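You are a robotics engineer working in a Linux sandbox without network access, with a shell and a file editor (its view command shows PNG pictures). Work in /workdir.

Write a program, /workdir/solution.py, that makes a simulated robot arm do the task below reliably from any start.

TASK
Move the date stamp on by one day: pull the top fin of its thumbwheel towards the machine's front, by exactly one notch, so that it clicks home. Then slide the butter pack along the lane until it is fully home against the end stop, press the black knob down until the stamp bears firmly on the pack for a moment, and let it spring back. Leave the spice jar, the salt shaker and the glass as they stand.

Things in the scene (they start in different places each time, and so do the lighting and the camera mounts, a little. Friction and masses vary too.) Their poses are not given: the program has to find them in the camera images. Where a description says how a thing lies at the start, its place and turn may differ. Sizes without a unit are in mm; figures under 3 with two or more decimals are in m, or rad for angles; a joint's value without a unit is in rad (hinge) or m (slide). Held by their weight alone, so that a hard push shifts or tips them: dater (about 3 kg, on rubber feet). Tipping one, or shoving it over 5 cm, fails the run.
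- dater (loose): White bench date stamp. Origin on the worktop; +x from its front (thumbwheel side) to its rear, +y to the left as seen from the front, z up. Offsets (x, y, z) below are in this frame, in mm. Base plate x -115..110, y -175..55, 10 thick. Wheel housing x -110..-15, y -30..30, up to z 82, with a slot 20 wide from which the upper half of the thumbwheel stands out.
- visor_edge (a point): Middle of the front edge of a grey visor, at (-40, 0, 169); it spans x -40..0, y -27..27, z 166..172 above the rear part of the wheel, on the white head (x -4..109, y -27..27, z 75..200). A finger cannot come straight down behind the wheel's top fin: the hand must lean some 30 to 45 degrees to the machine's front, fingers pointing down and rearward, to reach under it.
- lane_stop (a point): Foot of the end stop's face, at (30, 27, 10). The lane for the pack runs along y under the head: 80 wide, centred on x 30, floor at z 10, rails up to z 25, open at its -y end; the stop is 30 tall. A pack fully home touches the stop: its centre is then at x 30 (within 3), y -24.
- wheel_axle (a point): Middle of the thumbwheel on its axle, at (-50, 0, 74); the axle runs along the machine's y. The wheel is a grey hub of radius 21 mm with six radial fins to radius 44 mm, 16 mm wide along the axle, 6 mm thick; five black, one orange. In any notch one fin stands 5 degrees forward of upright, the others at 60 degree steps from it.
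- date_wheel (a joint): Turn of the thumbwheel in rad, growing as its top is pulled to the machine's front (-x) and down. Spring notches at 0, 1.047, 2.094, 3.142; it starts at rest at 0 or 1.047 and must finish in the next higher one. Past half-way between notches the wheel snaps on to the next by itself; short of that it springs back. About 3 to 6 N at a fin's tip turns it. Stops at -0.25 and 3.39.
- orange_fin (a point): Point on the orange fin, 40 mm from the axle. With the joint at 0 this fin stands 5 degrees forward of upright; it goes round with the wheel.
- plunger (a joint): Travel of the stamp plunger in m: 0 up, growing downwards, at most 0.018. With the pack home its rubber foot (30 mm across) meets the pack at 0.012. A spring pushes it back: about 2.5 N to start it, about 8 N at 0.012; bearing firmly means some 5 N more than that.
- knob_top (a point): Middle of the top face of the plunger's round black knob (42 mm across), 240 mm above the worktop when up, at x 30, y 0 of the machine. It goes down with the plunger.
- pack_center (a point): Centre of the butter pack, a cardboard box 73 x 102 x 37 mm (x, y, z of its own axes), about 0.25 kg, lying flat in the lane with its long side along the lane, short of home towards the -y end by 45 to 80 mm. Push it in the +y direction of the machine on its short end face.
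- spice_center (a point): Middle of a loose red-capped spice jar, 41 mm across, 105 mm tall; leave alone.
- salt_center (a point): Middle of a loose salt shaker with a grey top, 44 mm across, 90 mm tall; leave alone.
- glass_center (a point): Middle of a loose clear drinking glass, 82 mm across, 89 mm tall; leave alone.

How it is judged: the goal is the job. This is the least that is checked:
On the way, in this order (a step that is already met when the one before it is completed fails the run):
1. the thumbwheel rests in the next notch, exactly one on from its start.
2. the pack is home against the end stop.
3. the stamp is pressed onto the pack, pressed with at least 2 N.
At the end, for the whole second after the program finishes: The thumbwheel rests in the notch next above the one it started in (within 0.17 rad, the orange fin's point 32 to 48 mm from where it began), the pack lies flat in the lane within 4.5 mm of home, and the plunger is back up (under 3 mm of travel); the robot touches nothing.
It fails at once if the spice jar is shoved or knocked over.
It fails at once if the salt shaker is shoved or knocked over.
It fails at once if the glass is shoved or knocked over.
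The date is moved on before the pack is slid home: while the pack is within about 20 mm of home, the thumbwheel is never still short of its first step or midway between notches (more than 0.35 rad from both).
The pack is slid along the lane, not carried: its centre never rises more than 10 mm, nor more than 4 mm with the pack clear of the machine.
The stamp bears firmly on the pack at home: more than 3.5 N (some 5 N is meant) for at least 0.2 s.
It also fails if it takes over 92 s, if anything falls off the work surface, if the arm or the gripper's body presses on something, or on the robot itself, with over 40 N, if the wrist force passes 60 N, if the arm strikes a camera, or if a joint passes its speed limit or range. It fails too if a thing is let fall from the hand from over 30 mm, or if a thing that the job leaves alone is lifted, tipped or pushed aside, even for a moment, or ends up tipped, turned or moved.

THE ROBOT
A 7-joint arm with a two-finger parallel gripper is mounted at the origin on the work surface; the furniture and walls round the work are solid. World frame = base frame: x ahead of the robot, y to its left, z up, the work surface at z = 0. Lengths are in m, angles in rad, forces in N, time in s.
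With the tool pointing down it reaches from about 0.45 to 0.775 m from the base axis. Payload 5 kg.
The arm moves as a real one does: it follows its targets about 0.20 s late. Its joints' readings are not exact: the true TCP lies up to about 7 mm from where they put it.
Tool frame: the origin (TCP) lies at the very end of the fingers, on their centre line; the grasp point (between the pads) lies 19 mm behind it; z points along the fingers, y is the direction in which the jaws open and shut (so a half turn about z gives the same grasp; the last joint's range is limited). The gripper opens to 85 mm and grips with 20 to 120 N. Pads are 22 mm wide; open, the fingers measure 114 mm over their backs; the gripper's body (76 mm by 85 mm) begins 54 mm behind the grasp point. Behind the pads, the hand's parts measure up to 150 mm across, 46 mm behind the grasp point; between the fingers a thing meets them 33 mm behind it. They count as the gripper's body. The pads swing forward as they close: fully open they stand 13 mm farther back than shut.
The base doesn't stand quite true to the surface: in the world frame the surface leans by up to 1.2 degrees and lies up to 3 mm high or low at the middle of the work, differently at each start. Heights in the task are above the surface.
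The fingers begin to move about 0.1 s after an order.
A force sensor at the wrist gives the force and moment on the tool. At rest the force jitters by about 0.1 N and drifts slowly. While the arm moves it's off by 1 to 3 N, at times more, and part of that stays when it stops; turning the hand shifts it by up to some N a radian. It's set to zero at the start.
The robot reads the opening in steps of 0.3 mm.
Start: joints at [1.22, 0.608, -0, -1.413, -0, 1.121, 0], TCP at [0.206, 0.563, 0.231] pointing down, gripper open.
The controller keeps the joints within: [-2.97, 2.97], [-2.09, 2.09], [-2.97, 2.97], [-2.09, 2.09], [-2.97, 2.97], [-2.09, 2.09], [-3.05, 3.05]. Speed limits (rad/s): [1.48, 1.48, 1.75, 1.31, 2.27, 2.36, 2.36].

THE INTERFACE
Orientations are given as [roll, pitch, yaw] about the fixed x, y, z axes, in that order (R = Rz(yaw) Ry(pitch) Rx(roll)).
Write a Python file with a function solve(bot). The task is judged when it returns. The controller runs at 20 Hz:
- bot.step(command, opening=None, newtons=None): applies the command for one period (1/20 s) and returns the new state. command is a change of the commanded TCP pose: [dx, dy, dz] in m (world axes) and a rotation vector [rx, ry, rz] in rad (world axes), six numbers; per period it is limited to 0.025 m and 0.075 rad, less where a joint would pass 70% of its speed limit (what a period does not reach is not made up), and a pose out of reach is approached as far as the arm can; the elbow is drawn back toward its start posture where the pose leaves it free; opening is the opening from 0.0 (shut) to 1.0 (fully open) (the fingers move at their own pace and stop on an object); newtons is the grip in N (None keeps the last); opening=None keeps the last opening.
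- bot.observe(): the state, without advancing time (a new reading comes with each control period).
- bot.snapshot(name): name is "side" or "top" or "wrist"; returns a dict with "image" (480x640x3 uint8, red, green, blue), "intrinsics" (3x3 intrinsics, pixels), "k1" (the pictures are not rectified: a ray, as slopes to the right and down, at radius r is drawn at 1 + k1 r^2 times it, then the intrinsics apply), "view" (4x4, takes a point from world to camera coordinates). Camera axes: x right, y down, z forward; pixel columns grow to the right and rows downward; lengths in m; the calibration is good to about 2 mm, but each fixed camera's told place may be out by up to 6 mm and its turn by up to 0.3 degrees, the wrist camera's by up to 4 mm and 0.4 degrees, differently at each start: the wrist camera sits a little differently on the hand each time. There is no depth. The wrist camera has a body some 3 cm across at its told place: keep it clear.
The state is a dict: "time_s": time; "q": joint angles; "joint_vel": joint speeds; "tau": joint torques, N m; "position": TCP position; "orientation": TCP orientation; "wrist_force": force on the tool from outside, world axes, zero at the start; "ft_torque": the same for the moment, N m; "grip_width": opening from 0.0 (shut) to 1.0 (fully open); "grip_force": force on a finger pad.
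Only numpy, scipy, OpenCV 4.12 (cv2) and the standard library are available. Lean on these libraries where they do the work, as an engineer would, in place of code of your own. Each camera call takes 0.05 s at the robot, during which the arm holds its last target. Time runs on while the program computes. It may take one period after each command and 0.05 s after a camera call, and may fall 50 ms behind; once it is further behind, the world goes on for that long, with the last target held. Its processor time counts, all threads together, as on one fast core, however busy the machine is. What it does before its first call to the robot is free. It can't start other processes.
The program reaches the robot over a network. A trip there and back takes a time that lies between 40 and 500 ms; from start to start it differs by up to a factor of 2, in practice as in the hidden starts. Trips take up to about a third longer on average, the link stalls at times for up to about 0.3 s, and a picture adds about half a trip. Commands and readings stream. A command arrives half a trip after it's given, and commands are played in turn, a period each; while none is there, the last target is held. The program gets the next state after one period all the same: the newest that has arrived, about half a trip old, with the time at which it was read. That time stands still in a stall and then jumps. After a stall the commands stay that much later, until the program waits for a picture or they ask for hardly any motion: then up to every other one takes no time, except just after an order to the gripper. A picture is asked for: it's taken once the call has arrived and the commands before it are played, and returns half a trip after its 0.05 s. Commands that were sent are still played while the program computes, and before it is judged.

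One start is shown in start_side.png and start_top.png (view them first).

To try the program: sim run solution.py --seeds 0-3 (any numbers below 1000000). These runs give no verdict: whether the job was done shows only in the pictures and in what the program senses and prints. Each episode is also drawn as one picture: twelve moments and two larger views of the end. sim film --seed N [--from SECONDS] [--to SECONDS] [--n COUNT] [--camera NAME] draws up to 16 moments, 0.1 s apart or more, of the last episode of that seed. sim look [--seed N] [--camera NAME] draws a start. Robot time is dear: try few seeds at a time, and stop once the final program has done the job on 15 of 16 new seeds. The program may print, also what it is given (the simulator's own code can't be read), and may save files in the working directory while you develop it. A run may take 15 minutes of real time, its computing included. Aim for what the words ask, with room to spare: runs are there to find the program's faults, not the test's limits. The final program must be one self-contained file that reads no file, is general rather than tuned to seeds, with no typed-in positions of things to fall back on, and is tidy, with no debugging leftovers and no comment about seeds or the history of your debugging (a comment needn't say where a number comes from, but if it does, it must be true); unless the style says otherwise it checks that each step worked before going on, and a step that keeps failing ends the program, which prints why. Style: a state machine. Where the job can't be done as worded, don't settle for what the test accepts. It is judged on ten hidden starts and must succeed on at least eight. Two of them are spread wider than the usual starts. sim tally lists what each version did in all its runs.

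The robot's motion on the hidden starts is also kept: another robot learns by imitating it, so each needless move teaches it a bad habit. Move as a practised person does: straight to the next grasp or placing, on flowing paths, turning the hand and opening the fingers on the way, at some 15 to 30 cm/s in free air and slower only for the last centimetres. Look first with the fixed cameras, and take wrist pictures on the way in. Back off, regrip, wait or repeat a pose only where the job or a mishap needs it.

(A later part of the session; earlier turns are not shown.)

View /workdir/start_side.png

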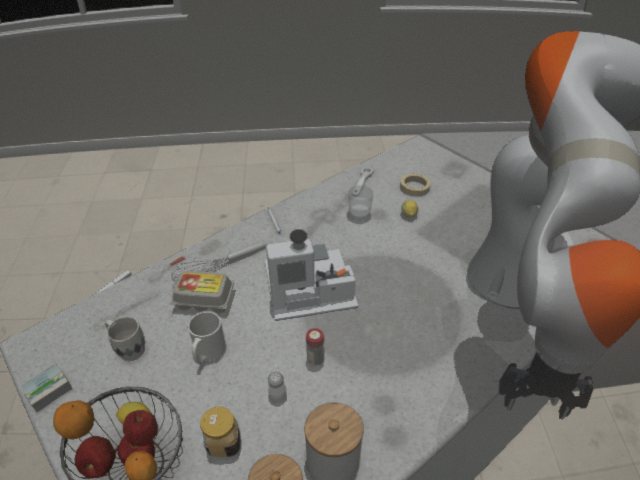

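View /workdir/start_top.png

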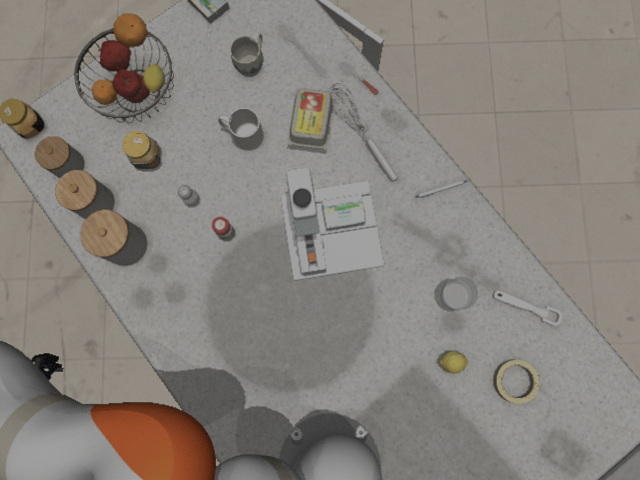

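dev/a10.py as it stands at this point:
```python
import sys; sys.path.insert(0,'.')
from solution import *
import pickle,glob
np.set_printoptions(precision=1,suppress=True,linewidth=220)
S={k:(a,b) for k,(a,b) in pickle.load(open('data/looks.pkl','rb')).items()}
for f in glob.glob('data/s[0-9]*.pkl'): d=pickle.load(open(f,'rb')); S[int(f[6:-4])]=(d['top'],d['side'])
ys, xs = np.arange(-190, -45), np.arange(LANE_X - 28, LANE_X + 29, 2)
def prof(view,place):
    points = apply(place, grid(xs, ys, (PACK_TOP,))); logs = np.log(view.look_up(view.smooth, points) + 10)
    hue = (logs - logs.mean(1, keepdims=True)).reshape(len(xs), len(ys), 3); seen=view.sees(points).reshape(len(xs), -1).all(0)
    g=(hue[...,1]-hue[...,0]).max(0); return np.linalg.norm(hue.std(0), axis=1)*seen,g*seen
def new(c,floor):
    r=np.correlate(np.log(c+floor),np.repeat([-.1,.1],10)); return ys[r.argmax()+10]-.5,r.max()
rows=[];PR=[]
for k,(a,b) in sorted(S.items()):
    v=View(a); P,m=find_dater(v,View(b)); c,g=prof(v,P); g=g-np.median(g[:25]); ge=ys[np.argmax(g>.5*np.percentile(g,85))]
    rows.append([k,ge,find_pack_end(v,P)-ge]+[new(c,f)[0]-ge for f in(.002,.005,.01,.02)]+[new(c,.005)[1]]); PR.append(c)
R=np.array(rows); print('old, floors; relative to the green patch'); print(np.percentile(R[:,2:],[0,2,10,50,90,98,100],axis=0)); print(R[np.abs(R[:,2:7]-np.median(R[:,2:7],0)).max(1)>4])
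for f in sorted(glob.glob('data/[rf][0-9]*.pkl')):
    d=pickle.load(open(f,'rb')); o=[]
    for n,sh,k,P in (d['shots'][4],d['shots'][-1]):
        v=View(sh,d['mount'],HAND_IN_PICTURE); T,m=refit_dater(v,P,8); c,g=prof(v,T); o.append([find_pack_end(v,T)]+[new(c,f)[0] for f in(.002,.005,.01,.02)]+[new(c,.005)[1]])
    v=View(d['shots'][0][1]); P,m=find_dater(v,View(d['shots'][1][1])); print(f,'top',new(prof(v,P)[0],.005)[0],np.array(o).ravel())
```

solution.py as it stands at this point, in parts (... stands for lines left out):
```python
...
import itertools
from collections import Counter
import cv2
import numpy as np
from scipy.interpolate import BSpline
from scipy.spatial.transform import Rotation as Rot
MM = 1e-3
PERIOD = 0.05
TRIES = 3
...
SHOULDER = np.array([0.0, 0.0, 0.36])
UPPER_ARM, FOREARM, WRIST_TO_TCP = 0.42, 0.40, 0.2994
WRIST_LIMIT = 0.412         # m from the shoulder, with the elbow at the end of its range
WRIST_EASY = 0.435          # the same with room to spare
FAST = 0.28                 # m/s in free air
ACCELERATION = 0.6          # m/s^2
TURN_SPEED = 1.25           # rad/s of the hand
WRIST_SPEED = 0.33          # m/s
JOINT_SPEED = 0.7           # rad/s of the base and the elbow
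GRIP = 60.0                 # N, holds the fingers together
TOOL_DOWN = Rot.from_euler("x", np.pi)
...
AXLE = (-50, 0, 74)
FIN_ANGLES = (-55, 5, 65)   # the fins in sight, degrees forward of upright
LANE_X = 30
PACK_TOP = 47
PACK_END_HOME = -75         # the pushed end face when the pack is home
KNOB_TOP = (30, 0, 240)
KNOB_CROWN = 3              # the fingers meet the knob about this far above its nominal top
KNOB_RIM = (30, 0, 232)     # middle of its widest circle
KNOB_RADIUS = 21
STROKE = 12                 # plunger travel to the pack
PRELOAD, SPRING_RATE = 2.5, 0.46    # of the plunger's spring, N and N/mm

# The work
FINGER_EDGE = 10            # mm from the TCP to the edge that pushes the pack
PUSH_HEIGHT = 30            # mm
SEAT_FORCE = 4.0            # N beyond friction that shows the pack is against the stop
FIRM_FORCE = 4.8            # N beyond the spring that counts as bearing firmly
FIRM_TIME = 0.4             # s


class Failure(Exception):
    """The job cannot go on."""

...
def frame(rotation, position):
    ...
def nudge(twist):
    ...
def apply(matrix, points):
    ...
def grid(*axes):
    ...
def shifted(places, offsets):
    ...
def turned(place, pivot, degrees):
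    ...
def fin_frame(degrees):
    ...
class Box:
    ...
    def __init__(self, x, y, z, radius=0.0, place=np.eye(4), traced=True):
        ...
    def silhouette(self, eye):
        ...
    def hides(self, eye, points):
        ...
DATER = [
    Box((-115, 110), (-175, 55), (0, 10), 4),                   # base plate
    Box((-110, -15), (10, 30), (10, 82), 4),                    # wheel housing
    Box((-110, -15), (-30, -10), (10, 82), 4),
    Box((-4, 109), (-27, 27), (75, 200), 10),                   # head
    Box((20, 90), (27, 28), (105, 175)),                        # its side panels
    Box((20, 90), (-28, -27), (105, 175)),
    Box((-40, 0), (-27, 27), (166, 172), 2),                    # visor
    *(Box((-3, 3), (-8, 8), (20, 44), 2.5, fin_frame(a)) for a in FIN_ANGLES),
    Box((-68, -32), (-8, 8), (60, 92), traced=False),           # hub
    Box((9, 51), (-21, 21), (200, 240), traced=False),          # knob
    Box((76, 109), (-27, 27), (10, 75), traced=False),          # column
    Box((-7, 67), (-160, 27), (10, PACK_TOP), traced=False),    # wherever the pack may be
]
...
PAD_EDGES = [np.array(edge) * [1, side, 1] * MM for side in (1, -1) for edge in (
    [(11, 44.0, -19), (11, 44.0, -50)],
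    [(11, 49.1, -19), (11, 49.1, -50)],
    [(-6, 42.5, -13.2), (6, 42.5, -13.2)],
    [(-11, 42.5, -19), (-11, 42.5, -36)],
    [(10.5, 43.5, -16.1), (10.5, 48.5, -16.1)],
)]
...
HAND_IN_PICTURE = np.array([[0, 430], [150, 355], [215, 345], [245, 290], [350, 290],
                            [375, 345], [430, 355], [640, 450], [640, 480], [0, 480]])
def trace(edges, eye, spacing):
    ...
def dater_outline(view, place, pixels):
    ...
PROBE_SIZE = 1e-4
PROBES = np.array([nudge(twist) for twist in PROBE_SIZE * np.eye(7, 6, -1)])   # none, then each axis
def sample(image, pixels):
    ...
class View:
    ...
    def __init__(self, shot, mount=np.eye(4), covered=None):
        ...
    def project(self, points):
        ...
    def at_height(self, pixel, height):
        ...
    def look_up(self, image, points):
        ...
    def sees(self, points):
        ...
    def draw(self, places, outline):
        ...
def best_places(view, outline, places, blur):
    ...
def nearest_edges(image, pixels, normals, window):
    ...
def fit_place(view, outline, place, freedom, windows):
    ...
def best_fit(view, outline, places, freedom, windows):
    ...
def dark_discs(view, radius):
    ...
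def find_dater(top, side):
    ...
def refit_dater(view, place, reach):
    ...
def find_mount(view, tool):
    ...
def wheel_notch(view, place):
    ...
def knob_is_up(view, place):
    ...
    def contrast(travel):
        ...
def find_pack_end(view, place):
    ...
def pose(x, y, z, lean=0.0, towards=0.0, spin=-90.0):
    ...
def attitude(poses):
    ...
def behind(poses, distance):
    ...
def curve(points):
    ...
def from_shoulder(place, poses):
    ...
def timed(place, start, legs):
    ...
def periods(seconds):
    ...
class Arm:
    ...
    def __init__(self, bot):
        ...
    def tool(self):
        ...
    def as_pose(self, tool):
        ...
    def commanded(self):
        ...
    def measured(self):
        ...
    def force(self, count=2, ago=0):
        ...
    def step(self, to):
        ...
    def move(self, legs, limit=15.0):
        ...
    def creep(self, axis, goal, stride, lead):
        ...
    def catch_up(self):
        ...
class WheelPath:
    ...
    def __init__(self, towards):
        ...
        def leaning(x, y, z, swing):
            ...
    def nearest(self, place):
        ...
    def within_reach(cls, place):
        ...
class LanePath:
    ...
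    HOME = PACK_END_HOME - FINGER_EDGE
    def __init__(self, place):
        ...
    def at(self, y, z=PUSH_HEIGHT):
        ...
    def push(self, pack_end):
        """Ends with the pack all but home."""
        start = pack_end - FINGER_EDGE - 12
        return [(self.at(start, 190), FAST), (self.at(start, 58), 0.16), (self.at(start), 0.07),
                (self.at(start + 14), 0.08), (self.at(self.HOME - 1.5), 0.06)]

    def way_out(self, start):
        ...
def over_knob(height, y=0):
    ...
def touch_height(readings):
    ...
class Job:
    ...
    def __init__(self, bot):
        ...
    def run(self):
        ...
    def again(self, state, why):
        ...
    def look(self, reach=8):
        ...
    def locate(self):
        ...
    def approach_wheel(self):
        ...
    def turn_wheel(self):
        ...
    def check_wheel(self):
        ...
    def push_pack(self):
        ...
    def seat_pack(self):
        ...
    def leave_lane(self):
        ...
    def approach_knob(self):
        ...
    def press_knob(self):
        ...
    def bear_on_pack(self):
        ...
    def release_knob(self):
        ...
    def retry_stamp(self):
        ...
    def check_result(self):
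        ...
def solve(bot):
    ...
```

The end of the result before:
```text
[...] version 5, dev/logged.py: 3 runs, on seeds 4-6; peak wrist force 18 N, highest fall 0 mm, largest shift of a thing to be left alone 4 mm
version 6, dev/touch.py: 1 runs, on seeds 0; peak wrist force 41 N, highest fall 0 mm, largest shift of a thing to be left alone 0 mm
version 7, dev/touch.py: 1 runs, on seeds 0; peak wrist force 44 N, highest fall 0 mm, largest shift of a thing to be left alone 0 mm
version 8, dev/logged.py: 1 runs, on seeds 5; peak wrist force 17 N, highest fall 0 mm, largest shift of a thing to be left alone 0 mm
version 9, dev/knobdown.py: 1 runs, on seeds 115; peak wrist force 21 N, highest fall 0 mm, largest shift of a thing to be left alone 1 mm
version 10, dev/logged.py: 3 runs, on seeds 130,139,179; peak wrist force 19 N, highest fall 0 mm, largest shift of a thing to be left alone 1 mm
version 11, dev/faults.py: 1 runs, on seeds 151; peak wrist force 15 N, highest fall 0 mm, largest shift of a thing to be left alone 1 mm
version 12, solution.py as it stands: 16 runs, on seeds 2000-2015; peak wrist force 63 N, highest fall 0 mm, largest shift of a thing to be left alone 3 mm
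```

```bash
cd /workdir && sed -n 332,462p solution.py; sim tally --help 2>&1 | head; tail -30 data/last.log
```

```bash
cd /workdir && cat > dev/a11.py <<'E'
import sys; sys.path.insert(0,'.')
from solution import *
import pickle,glob
S={k:(a,b) for k,(a,b) in pickle.load(open('data/looks.pkl','rb')).items()}
for f in glob.glob('data/s[0-9]*.pkl'): d=pickle.load(open(f,'rb')); S[int(f[6:-4])]=(d['top'],d['side'])
ys, xs = np.arange(-190, -45), np.arange(LANE_X - 28, LANE_X + 29, 2)
tiles=[]
for k in (174,2011,144,130,0,5):
    v=View(S[k][0]); P,m=find_dater(v,View(S[k][1]))
    points = apply(P, grid(xs, ys, (PACK_TOP,))); logs = np.log(v.look_up(v.smooth, points) + 10)
    hue = (logs - logs.mean(1, keepdims=True)).reshape(len(xs), len(ys), 3); c=np.linalg.norm(hue.std(0), axis=1)
    r=np.correlate(np.log(c+.005),np.repeat([-.1,.1],10)); e=ys[r.argmax()+10]-.5
    X,Y=np.arange(-20,80,.5),np.arange(-200,-30,.5)
    im=np.vstack([v.look_up(v.image,apply(P,grid((x,),Y,(PACK_TOP,))))[None] for x in X])
    im=cv2.resize(np.clip(im,0,255).astype(np.uint8),None,fx=1.5,fy=1.5)[...,::-1].copy()
    u=int((e+200)*3); cv2.line(im,(u,0),(u,40),(0,0,255),1); cv2.line(im,(u,260),(u,300),(0,0,255),1)
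    for y,cc in zip(ys,c): cv2.circle(im,(int((y+200)*3),int(295-cc*400)),1,(255,0,0),-1)
    cv2.putText(im,f'{k} {e}',(5,20),0,.6,(0,0,255),2); tiles.append(im)
cv2.imwrite('pics/pe.png',np.vstack([np.hstack(tiles[i:i+2]) for i in (0,2,4)]))
E
python3 dev/a11.py
```

```text


def knob_is_up(view, place):
    """Whether the black knob's rim is seen nearer the top of its stroke than the bottom."""
    angles = np.linspace(0, 2 * np.pi, 90, endpoint=False)
    outwards = np.column_stack([np.cos(angles), np.sin(angles), 0 * angles])

    def contrast(travel):
        inside, outside = (apply(place, (KNOB_RIM + (KNOB_RADIUS + margin) * outwards
                                         - (0, 0, travel)) * MM) for margin in (-0.7, 0.7))
        step = np.log((view.look_up(view.smooth, outside) + 10)
                      / (view.look_up(view.smooth, inside) + 10))
        return step[view.sees(outside)].mean()

    return max(range(-6, STROKE + 5), key=contrast) < STROKE / 2


def find_pack_end(view, place):
    """The y (mm) of the pack's outer end: where its coloured print starts in the plain lane."""
    ys, xs = np.arange(-190, -45), np.arange(LANE_X - 28, LANE_X + 29, 2)
    points = apply(place, grid(xs, ys, (PACK_TOP,)))
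    logs = np.log(view.look_up(view.smooth, points) + 10)
    hue = (logs - logs.mean(1, keepdims=True)).reshape(len(xs), len(ys), 3)
    colour = np.linalg.norm(hue.std(0), axis=1) * view.sees(points).reshape(len(xs), -1).all(0)
    rise = np.correlate(np.minimum(colour, 0.6 * colour.max()), np.repeat([-0.1, 0.1], 10))
    return ys[rise.argmax() + 10] - 0.5 if rise.max() > 0.02 else None


# ---------------------------------------------------------------- motion

def pose(x, y, z, lean=0.0, towards=0.0, spin=-90.0):
    """A hand pose from mm and degrees. The wrist leans towards 0: the dater's front, 90: its left."""
    lean, towards, spin = np.radians([lean, towards, spin])
    return np.array([x * MM, y * MM, z * MM,
                     -lean * np.sin(towards), -lean * np.cos(towards), spin])


def attitude(poses):
    return (Rot.from_rotvec(poses[..., 3:] * [1, 1, 0])
            * Rot.from_rotvec(poses[..., 3:] * [0, 0, 1]) * TOOL_DOWN)


def behind(poses, distance):
    """The poses drawn back along the fingers."""
    moved = poses.copy()
    moved[..., :3] -= attitude(poses).apply([0, 0, distance])
    return moved


def curve(points):
    """Close samples of a smooth curve from the first point to the last, rounding those between."""
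    degree = min(2, len(points) - 1)
    knots = np.pad(np.linspace(0, 1, len(points) - degree + 1), degree, mode="edge")
    return BSpline(knots, np.array(points), degree)(np.linspace(0, 1, 60 * len(points)))


def from_shoulder(place, poses):
    """Where the wrist is for each pose, relative to the shoulder."""
    return apply(place, behind(poses, WRIST_TO_TCP)[:, :3]) - SHOULDER


def timed(place, start, legs):
    """One pose per period along the curve through legs of (pose, speed)."""
    samples = curve([np.append(p, speed) for p, speed in [(start, legs[0][1]), *legs]])
    poses, speeds = samples[:, :6], samples[:, 6]

    # A stride counts as longer where the hand's turning, the wrist or a joint sets the pace.
    wrists = from_shoulder(place, poses)
    base = np.arctan2(wrists[:, 1:2], wrists[:, :1])
    bend = ((wrists ** 2).sum(1, keepdims=True) - UPPER_ARM ** 2 - FOREARM ** 2)
    elbow = np.arccos(np.clip(bend / (2 * UPPER_ARM * FOREARM), -1, 1))
    paces = [(poses[:, :3], FAST), (poses[:, 3:], TURN_SPEED), (wrists, WRIST_SPEED),
             (base, JOINT_SPEED), (elbow, JOINT_SPEED)]
    strides = np.max([np.linalg.norm(np.diff(part, axis=0), axis=1) * FAST / pace
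                      for part, pace in paces], axis=0)

    gain = 2 * ACCELERATION * np.append(0, np.cumsum(strides + 1e-9))
    squares = np.r_[0, speeds[1:-1] ** 2, 0]
    squares = np.minimum(np.minimum.accumulate(squares - gain) + gain,
                         np.minimum.accumulate((squares + gain)[::-1])[::-1] - gain)
    speeds = np.sqrt(np.maximum(squares, 1e-12))
    times = np.append(0, np.cumsum(2 * strides / (speeds[1:] + speeds[:-1])))
    ticks = np.linspace(0, times[-1], int(times[-1] / PERIOD) + 2)[1:]
    return np.column_stack([np.interp(ticks, times, column) for column in poses.T])


def periods(seconds):
    return range(round(seconds / PERIOD))


class Arm:
    """Moves the shut hand through poses in the dater's frame."""

    def __init__(self, bot):
        self.bot = bot
        self.state = bot.observe()
        self.target = self.tool()
        self.place = np.eye(4)
        self.forces = [self.state["wrist_force"]]

    def tool(self):
        return frame(Rot.from_euler("xyz", self.state["orientation"]), self.state["position"])

    def as_pose(self, tool):
        local = np.linalg.inv(self.place) @ tool
        up = -local[:3, 2]
        tilt = np.cross([0, 0, 1], up) / np.sinc(np.arccos(np.clip(up[2], -1, 1)) / np.pi)
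        heading = Rot.from_rotvec(-tilt).apply(local[:3, 0])
        return np.r_[local[:3, 3], tilt[:2], np.arctan2(heading[1], heading[0])]

    def commanded(self):
        return self.as_pose(self.target)

    def measured(self):
        return self.as_pose(self.tool())

    def force(self, count=2, ago=0):
        """The mean of the last few readings of the force on the hand, in the dater's frame."""
        return np.mean(self.forces[-count - ago:][:count], axis=0) @ self.place[:3, :3]

    def step(self, to):
        target = self.place @ frame(attitude(to), to[:3])
        turn = Rot.from_matrix(target[:3, :3] @ self.target[:3, :3].T).as_rotvec()
        self.state = self.bot.step(np.r_[target[:3, 3] - self.target[:3, 3], turn], 0.0, GRIP)
        self.target = target
        self.forces.append(self.state["wrist_force"])

    def move(self, legs, limit=15.0):
        """Follows the legs; gives way and returns False if the force jumps by over limit."""
        for to in timed(self.place, self.commanded(), legs):
            self.step(to)
usage: sim tally [-h] [program]

positional arguments:
  program

options:
  -h, --help  show this help message and exit
seed 139: ran (18.93 s, 0.19 s of it while the program computed)
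  peaks (forces smoothed over 0.04 s; joint_speed as a share of its limit): {'wrist_N': 19.39, 'joint_speed': 0.44}
  printed:
    the wheel went from notch 1 to notch 2
    the pack met the stop +0.4 mm before the picture said it would
    the stamp bore on the pack with 10.7 N
    done: pack's end at y -73.5 mm, knob 0.5 mm down
    key 2979
seed 139 drawn, picture: /workdir/pics/film_26_139.png
1 run
```

View /workdir/pics/pe.png

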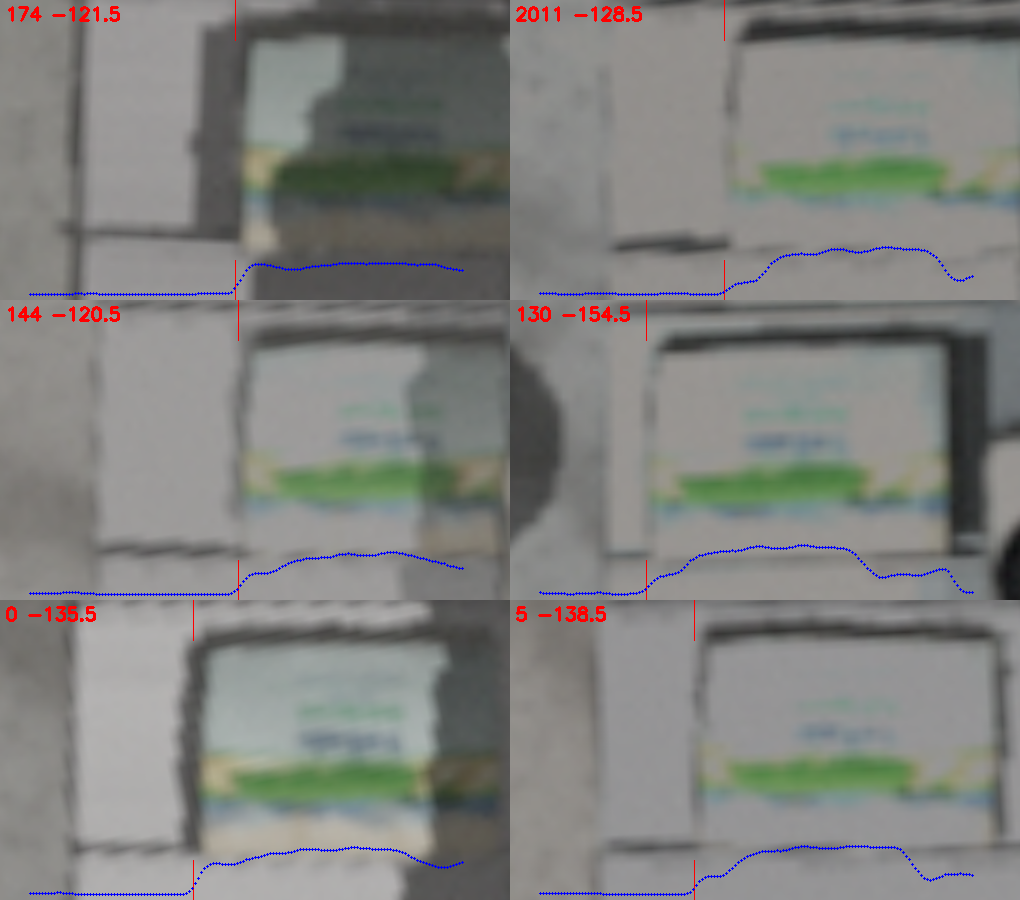

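```bash
cd /workdir && python3 - <<'E'
s=open('solution.py').read()
def rep(a,b):
    global s
    assert s.count(a)==1,a
    s=s.replace(a,b)
rep("""    rise = np.correlate(np.minimum(colour, 0.6 * colour.max()), np.repeat([-0.1, 0.1], 10))
    return ys[rise.argmax() + 10] - 0.5 if rise.max() > 0.02 else None
""","""    rise = np.correlate(np.log(colour + 0.005), np.repeat([-0.1, 0.1], 10))
    return ys[rise.argmax() + 10] - 0.5 if rise.max() > 0.6 else None
""")
rep("""PUSH_HEIGHT = 30            # mm
""","""PUSH_HEIGHT = 30            # mm
RUN_UP = 17                 # mm between that edge and the pack as the hand comes down
""")
rep("start = pack_end - FINGER_EDGE - 12","start = pack_end - FINGER_EDGE - RUN_UP")
rep("(self.at(start + 14), 0.08)","(self.at(start + RUN_UP + 2), 0.08)")
open('solution.py','w').write(s)
E
cat > dev/a12.py <<'E'
import sys; sys.path.insert(0,'.')
from solution import *
import pickle,glob
for f in sorted(glob.glob('data/[rf][0-9]*.pkl')):
    d=pickle.load(open(f,'rb')); o=[]
    for n,sh,k,P in d['shots'][3:]:
        v=View(sh,d['mount'],HAND_IN_PICTURE); T,m=refit_dater(v,P,8); o.append((n,find_pack_end(v,T)))
    print(f,o)
E
python3 dev/a12.py; sim run solution.py --seeds 2011
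```

```text
data/f151.pkl [('wrist', np.float64(-154.5)), ('wrist', np.float64(-133.5)), ('wrist', np.float64(-153.5)), ('wrist', np.float64(-135.5)), ('wrist', np.float64(-78.5)), ('wrist', np.float64(-73.5)), ('wrist', np.float64(-73.5))]
data/r0.pkl [('wrist', np.float64(-157.5)), ('wrist', np.float64(-131.5)), ('wrist', np.float64(-73.5))]
data/r115.pkl [('wrist', np.float64(-102.5)), ('wrist', np.float64(-131.5)), ('wrist', np.float64(-73.5))]
data/r130.pkl [('wrist', None), ('wrist', np.float64(-137.5)), ('wrist', np.float64(-74.5))]
data/r139.pkl [('wrist', np.float64(-148.5)), ('wrist', np.float64(-126.5)), ('wrist', np.float64(-73.5))]
data/r179.pkl [('wrist', np.float64(-145.5)), ('wrist', np.float64(-135.5)), ('wrist', np.float64(-74.5))]
data/r4.pkl [('wrist', np.float64(-152.5)), ('wrist', np.float64(-125.5)), ('wrist', np.float64(-73.5))]
data/r5.pkl [('wrist', np.float64(-154.5)), ('wrist', np.float64(-133.5)), ('wrist', np.float64(-74.5))]
data/r6.pkl [('wrist', np.float64(-156.5)), ('wrist', np.float64(-129.5)), ('wrist', np.float64(-74.5))]
seed 2011: ran (18.65 s, 0.16 s of it while the program computed)
  peaks (forces smoothed over 0.04 s; joint_speed as a share of its limit): {'wrist_N': 15.22, 'joint_speed': 0.56}
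  printed:
    the wheel went from notch 1 to notch 2
    the pack is against the stop, -1.0 mm from where it was expected
    the stamp bore on the pack with 6.7 N
    done: the knob is up and the pack's end is at y -74.5 mm
seed 2011 drawn, picture: /workdir/pics/film_45_2011.png
1 run
```

```bash
cd /workdir && sim run solution.py --seeds 3000-3003 && sim run solution.py --seeds 3004-3007; sim tally | tail -2
```

View /workdir/pics/film_45_2011.png

```text
seed 3000: ran (18.92 s, 0.16 s of it while the program computed)
  peaks (forces smoothed over 0.04 s; joint_speed as a share of its limit): {'wrist_N': 15.6, 'joint_speed': 0.46}
  printed:
    the wheel went from notch 0 to notch 1
    the pack is against the stop, +0.3 mm from where it was expected
    the stamp bore on the pack with 6.9 N
    done: the knob is up and the pack's end is at y -73.5 mm
seed 3001: ran (18.45 s, 0.13 s of it while the program computed)
  peaks (forces smoothed over 0.04 s; joint_speed as a share of its limit): {'wrist_N': 15.45, 'joint_speed': 0.51}
  printed:
    the wheel went from notch 0 to notch 1
    the pack is against the stop, -0.9 mm from where it was expected
    the stamp bore on the pack with 7.1 N
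    done: the knob is up and the pack's end is at y -73.5 mm
seed 3002: ran (19.52 s, 0.19 s of it while the program computed)
  peaks (forces smoothed over 0.04 s; joint_speed as a share of its limit): {'wrist_N': 15.17, 'joint_speed': 0.45}
  printed:
    the wheel went from notch 0 to notch 1
    the pack is against the stop, +0.1 mm from where it was expected
    the stamp bore on the pack with 6.6 N
    done: the knob is up and the pack's end is at y -74.5 mm
seed 3003: ran (18.85 s, 0.17 s of it while the program computed)
  peaks (forces smoothed over 0.04 s; joint_speed as a share of its limit): {'wrist_N': 14.87, 'joint_speed': 0.47}
  printed:
    the wheel went from notch 0 to notch 1
    the pack is against the stop, -0.7 mm from where it was expected
    the stamp bore on the pack with 5.9 N
    done: the knob is up and the pack's end is at y -74.5 mm
seed 3000 drawn, picture: /workdir/pics/film_49_3000.png
seed 3001 drawn, picture: /workdir/pics/film_49_3001.png
seed 3002 drawn, picture: /workdir/pics/film_49_3002.png
seed 3003 drawn, picture: /workdir/pics/film_49_3003.png
4 run
seed 3004: ran (20.02 s, 0.15 s of it while the program computed)
  peaks (forces smoothed over 0.04 s; joint_speed as a share of its limit): {'wrist_N': 16.4, 'joint_speed': 0.54}
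  printed:
    the wheel went from notch 0 to notch 1
    the pack is against the stop, +0.1 mm from where it was expected
    the stamp bore on the pack with 8.0 N
    done: the knob is up and the pack's end is at y -73.5 mm
seed 3005: ran (19.71 s, 0.15 s of it while the program computed)
  peaks (forces smoothed over 0.04 s; joint_speed as a share of its limit): {'wrist_N': 16.48, 'joint_speed': 0.48}
  printed:
    the wheel went from notch 1 to notch 2
    the pack is against the stop, +0.4 mm from where it was expected
    the stamp bore on the pack with 7.8 N
    done: the knob is up and the pack's end is at y -73.5 mm
seed 3006: ran (18.32 s, 0.17 s of it while the program computed)
  peaks (forces smoothed over 0.04 s; joint_speed as a share of its limit): {'wrist_N': 17.35, 'joint_speed': 0.5}
  printed:
    the wheel went from notch 0 to notch 1
    the pack is against the stop, -1.2 mm from where it was expected
    the stamp bore on the pack with 8.9 N
    done: the knob is up and the pack's end is at y -73.5 mm
seed 3007: ran (20.08 s, 0.17 s of it while the program computed)
  peaks (forces smoothed over 0.04 s; joint_speed as a share of its limit): {'wrist_N': 14.95, 'joint_speed': 0.53}
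  printed:
    the wheel went from notch 0 to notch 1
    the pack is against the stop, +0.8 mm from where it was expected
    the stamp bore on the pack with 6.3 N
    done: the knob is up and the pack's end is at y -73.5 mm
seed 3004 drawn, picture: /workdir/pics/film_53_3004.png
seed 3005 drawn, picture: /workdir/pics/film_53_3005.png
seed 3006 drawn, picture: /workdir/pics/film_53_3006.png
seed 3007 drawn, picture: /workdir/pics/film_53_3007.png
4 run
version 12, solution.py: 16 runs, on seeds 2000-2015; peak wrist force 63 N, highest fall 0 mm, largest shift of a thing to be left alone 3 mm
version 13, solution.py as it stands: 9 runs, on seeds 2011,3000-3007; peak wrist force 17 N, highest fall 0 mm, largest shift of a thing to be left alone 3 mm
```

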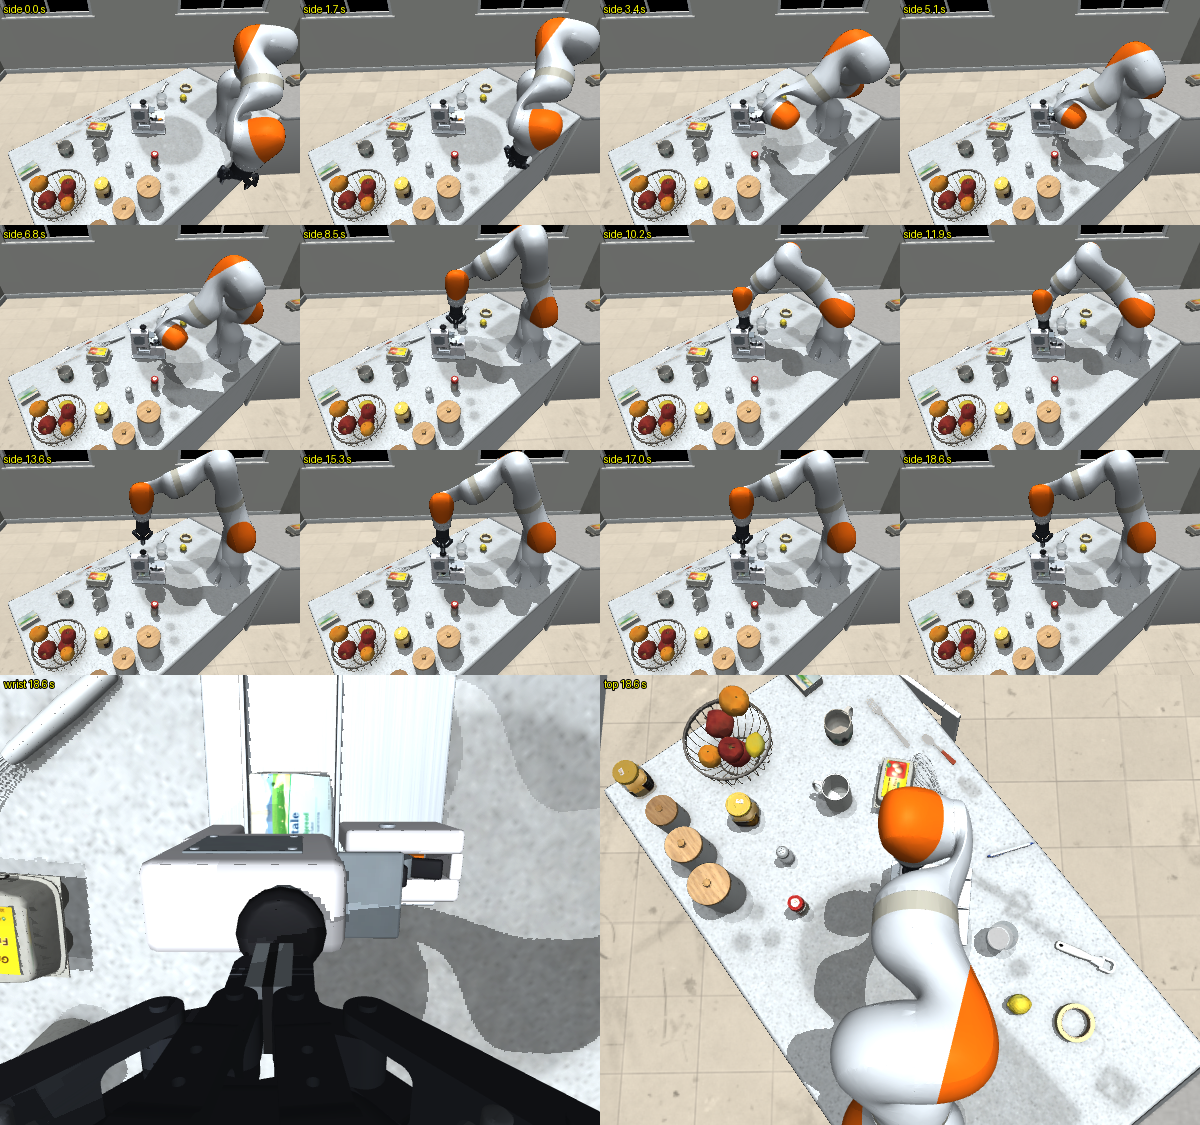

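```bash
cd /workdir && cat dev/moved.py; sim film --help; sim film --seed 3000 --n 2 --camera side; sim film --seed 3000 --n 2 --camera top; python3 -c "
import cv2,glob
for f in sorted(glob.glob('pics/part_*3000*')): print(f,cv2.imread(f).shape)"
```

```text
import sys; sys.path.insert(0,'.')
from solution import *
import pickle
np.set_printoptions(precision=1,suppress=True,linewidth=200)
ims=[]
for seed in sys.argv[1:]:
    d=pickle.load(open(f'data/r{seed}.pkl','rb')); a=View(d['shots'][1][1]); b=View(d['end']); P=d['place']; T=[]
    for v in(a,b):
        Q=best_places(v,dater_outline(v,P,3),shifted(P,grid(range(-16,17,2),range(-16,17,2),(0,))),1.2)[0] if v is a else Q
        Q,m=fit_place(v,dater_outline(v,Q,2),Q,[.01,.01,.0001,.0001,.0001,.03],(3,2,2)); T.append(Q)
    E=np.linalg.inv(T[0])@T[1]; L=d['log']; F=np.array([s['wrist_force']@p[:3,:3] for s,_,p,_ in L]); k1,k2=d['shots'][3][2],d['shots'][4][2]
    W=F[k1:k2]-F[k1:k1+5].mean(0); X=np.array([apply(np.linalg.inv(p),s['position']) for s,_,p,_ in L])*1e3; n=np.linalg.norm(W,axis=1); on=np.nonzero(n>3)[0]+k1
    print(seed,'dater moved',E[:2,3]*1e3,Rot.from_matrix(E[:3,:3]).as_rotvec(degrees=True)[2].round(2),'wheel peak',W[n.argmax()],'contact',X[on[0]],X[on[-1]])
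    c=a.project(apply(P,[0,0,.05])).astype(int); cr=lambda v:cv2.resize(v.image[max(c[1]-130,0):,:,::-1][:240,max(c[0]-130,0):][:,:260].astype(np.uint8),(520,480))
    ims.append(np.vstack([cr(a),cr(b)]))
cv2.imwrite('pics/m2.png',np.hstack(ims))
usage: sim film [-h] [--seed SEED] [--from START] [--to STOP] [--n N]
                [--camera CAMERA]

options:
  -h, --help       show this help message and exit
  --seed SEED
  --from START
  --to STOP
  --n N
  --camera CAMERA
picture: /workdir/pics/part_2_3000.png
picture: /workdir/pics/part_3_3000.png
pics/part_2_3000.png (450, 1200, 3)
pics/part_3_3000.png (450, 1200, 3)
```

```bash
cd /workdir && cat > dev/ba.py <<'E'
import subprocess,sys,cv2,numpy as np
T=[]
for s in sys.argv[2:]:
    p=subprocess.run(['sim','film','--seed',s,'--n','2','--camera',sys.argv[1]],capture_output=True,text=True).stdout.split()[-1]
    im=cv2.imread(p); a,b=im[:,:600],im[:,600:]
    d=np.clip(128+(b.astype(int)-a)*1.5,0,255).astype(np.uint8)
    d=d[130:400,40:440] if sys.argv[1]=='side' else d[40:400,100:500]
    cv2.putText(d,s,(5,20),0,.6,(0,0,255),2); T.append(cv2.resize(d,None,fx=1.4,fy=1.4,interpolation=cv2.INTER_CUBIC))
while len(T)%3: T.append(T[0]*0)
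cv2.imwrite('pics/ba_%s.png'%sys.argv[1],np.vstack([np.hstack(T[i:i+3]) for i in range(0,len(T),3)]))
E
python3 dev/ba.py side 2011 3000 3001 3002 3003 3004 3005 3006 3007
```

View /workdir/pics/ba_side.png

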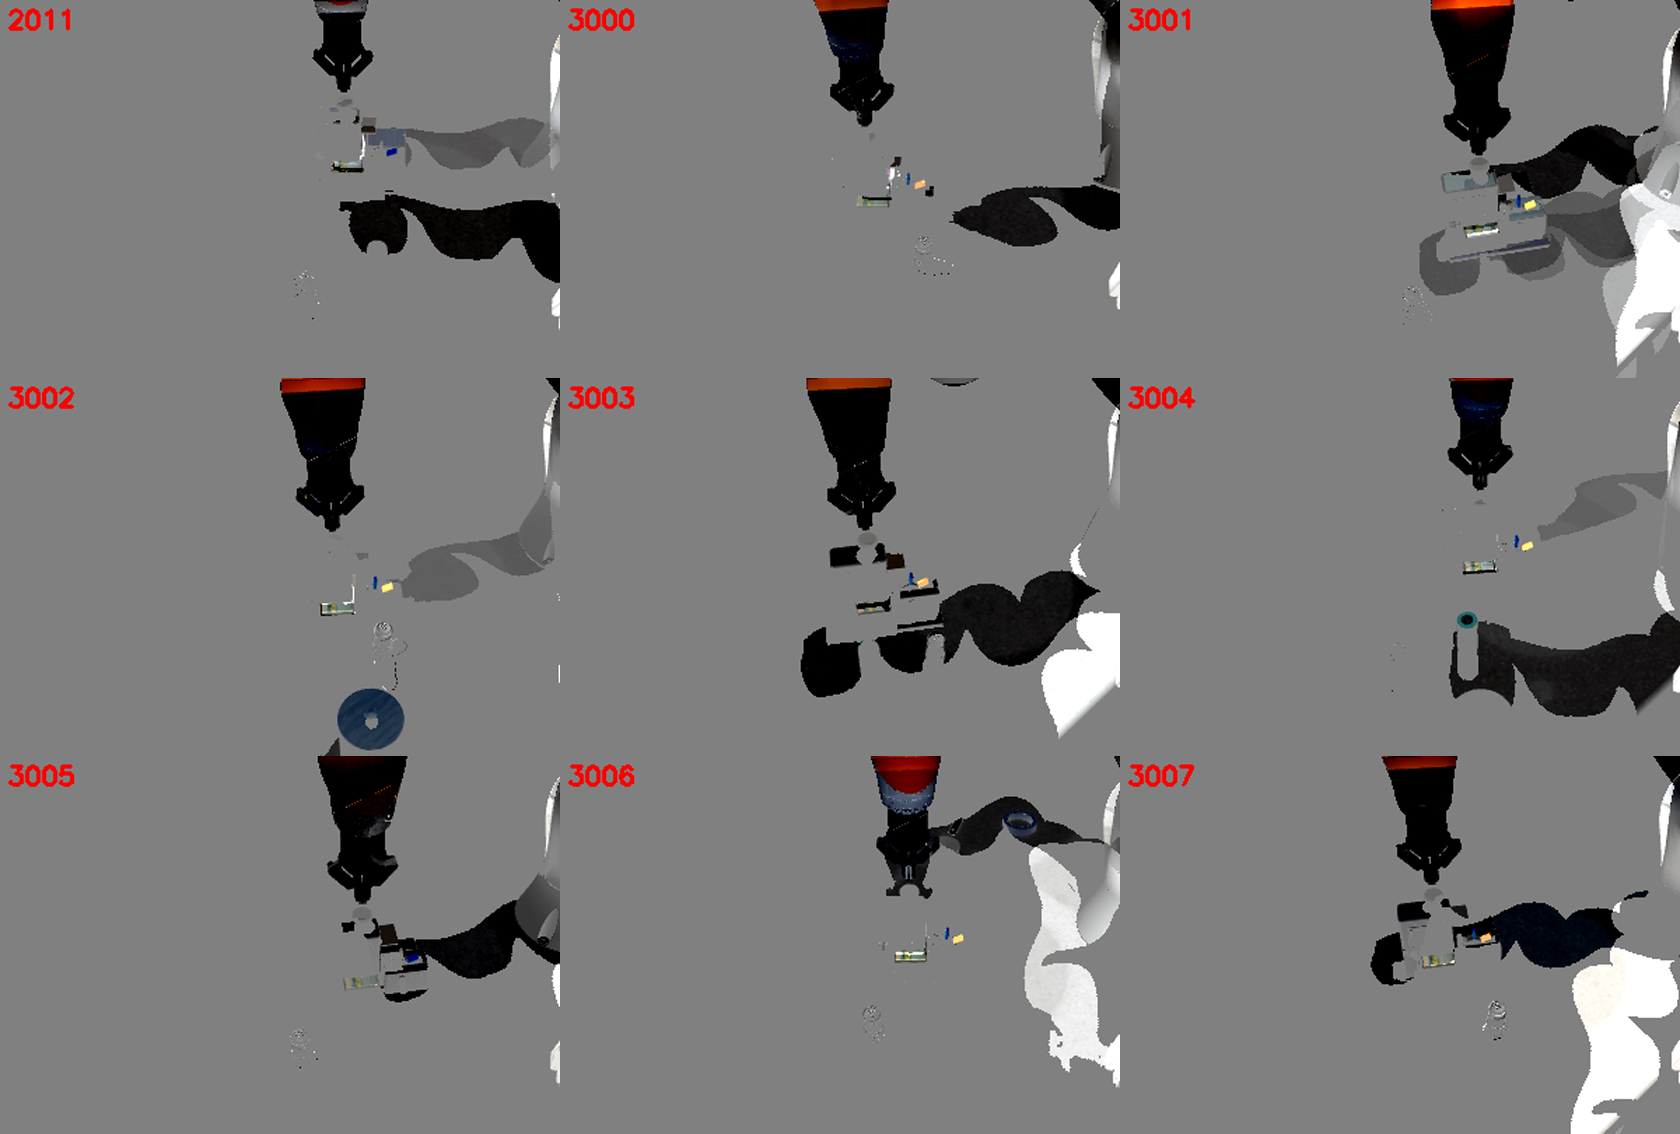

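```bash
cd /workdir && cat > dev/salt.py <<'E'
import subprocess,sys,cv2,numpy as np
def fr(s,a,b,cam='side'):
    p=subprocess.run(['sim','film','--seed',s,'--n','2','--from',str(a),'--to',str(b),'--camera',cam],capture_output=True,text=True).stdout.split()[-1]
    im=cv2.imread(p); return im[:,:600],im[:,600:]
rows=[]
for s,(u,v) in {'3002':(384/1.4+40,(640-378)/1.4+130),'3007':((1497-1120)/1.4+40,(1017-756)/1.4+130),'3001':((1413-1120)/1.4+40,300/1.4+130)}.items():
    u,v=int(u),int(v); F=[]
    for a,b in((0,.6),(1.2,1.8),(9,11),(13,15),(16.5,18)): F+=fr(s,a,b)
    c=lambda im:cv2.resize(im[v-22:v+22,u-16:u+16],None,fx=5,fy=5,interpolation=cv2.INTER_NEAREST)
    rows.append(np.hstack([c(f) for f in F]))
    rows.append(np.hstack([c(np.clip(128+2*(f.astype(int)-g),0,255).astype(np.uint8)) for f,g in zip(F,F[:1]+F[:-1])]))
cv2.imwrite('pics/salt.png',np.vstack(rows))
E
python3 dev/salt.py
```

View /workdir/pics/salt.png

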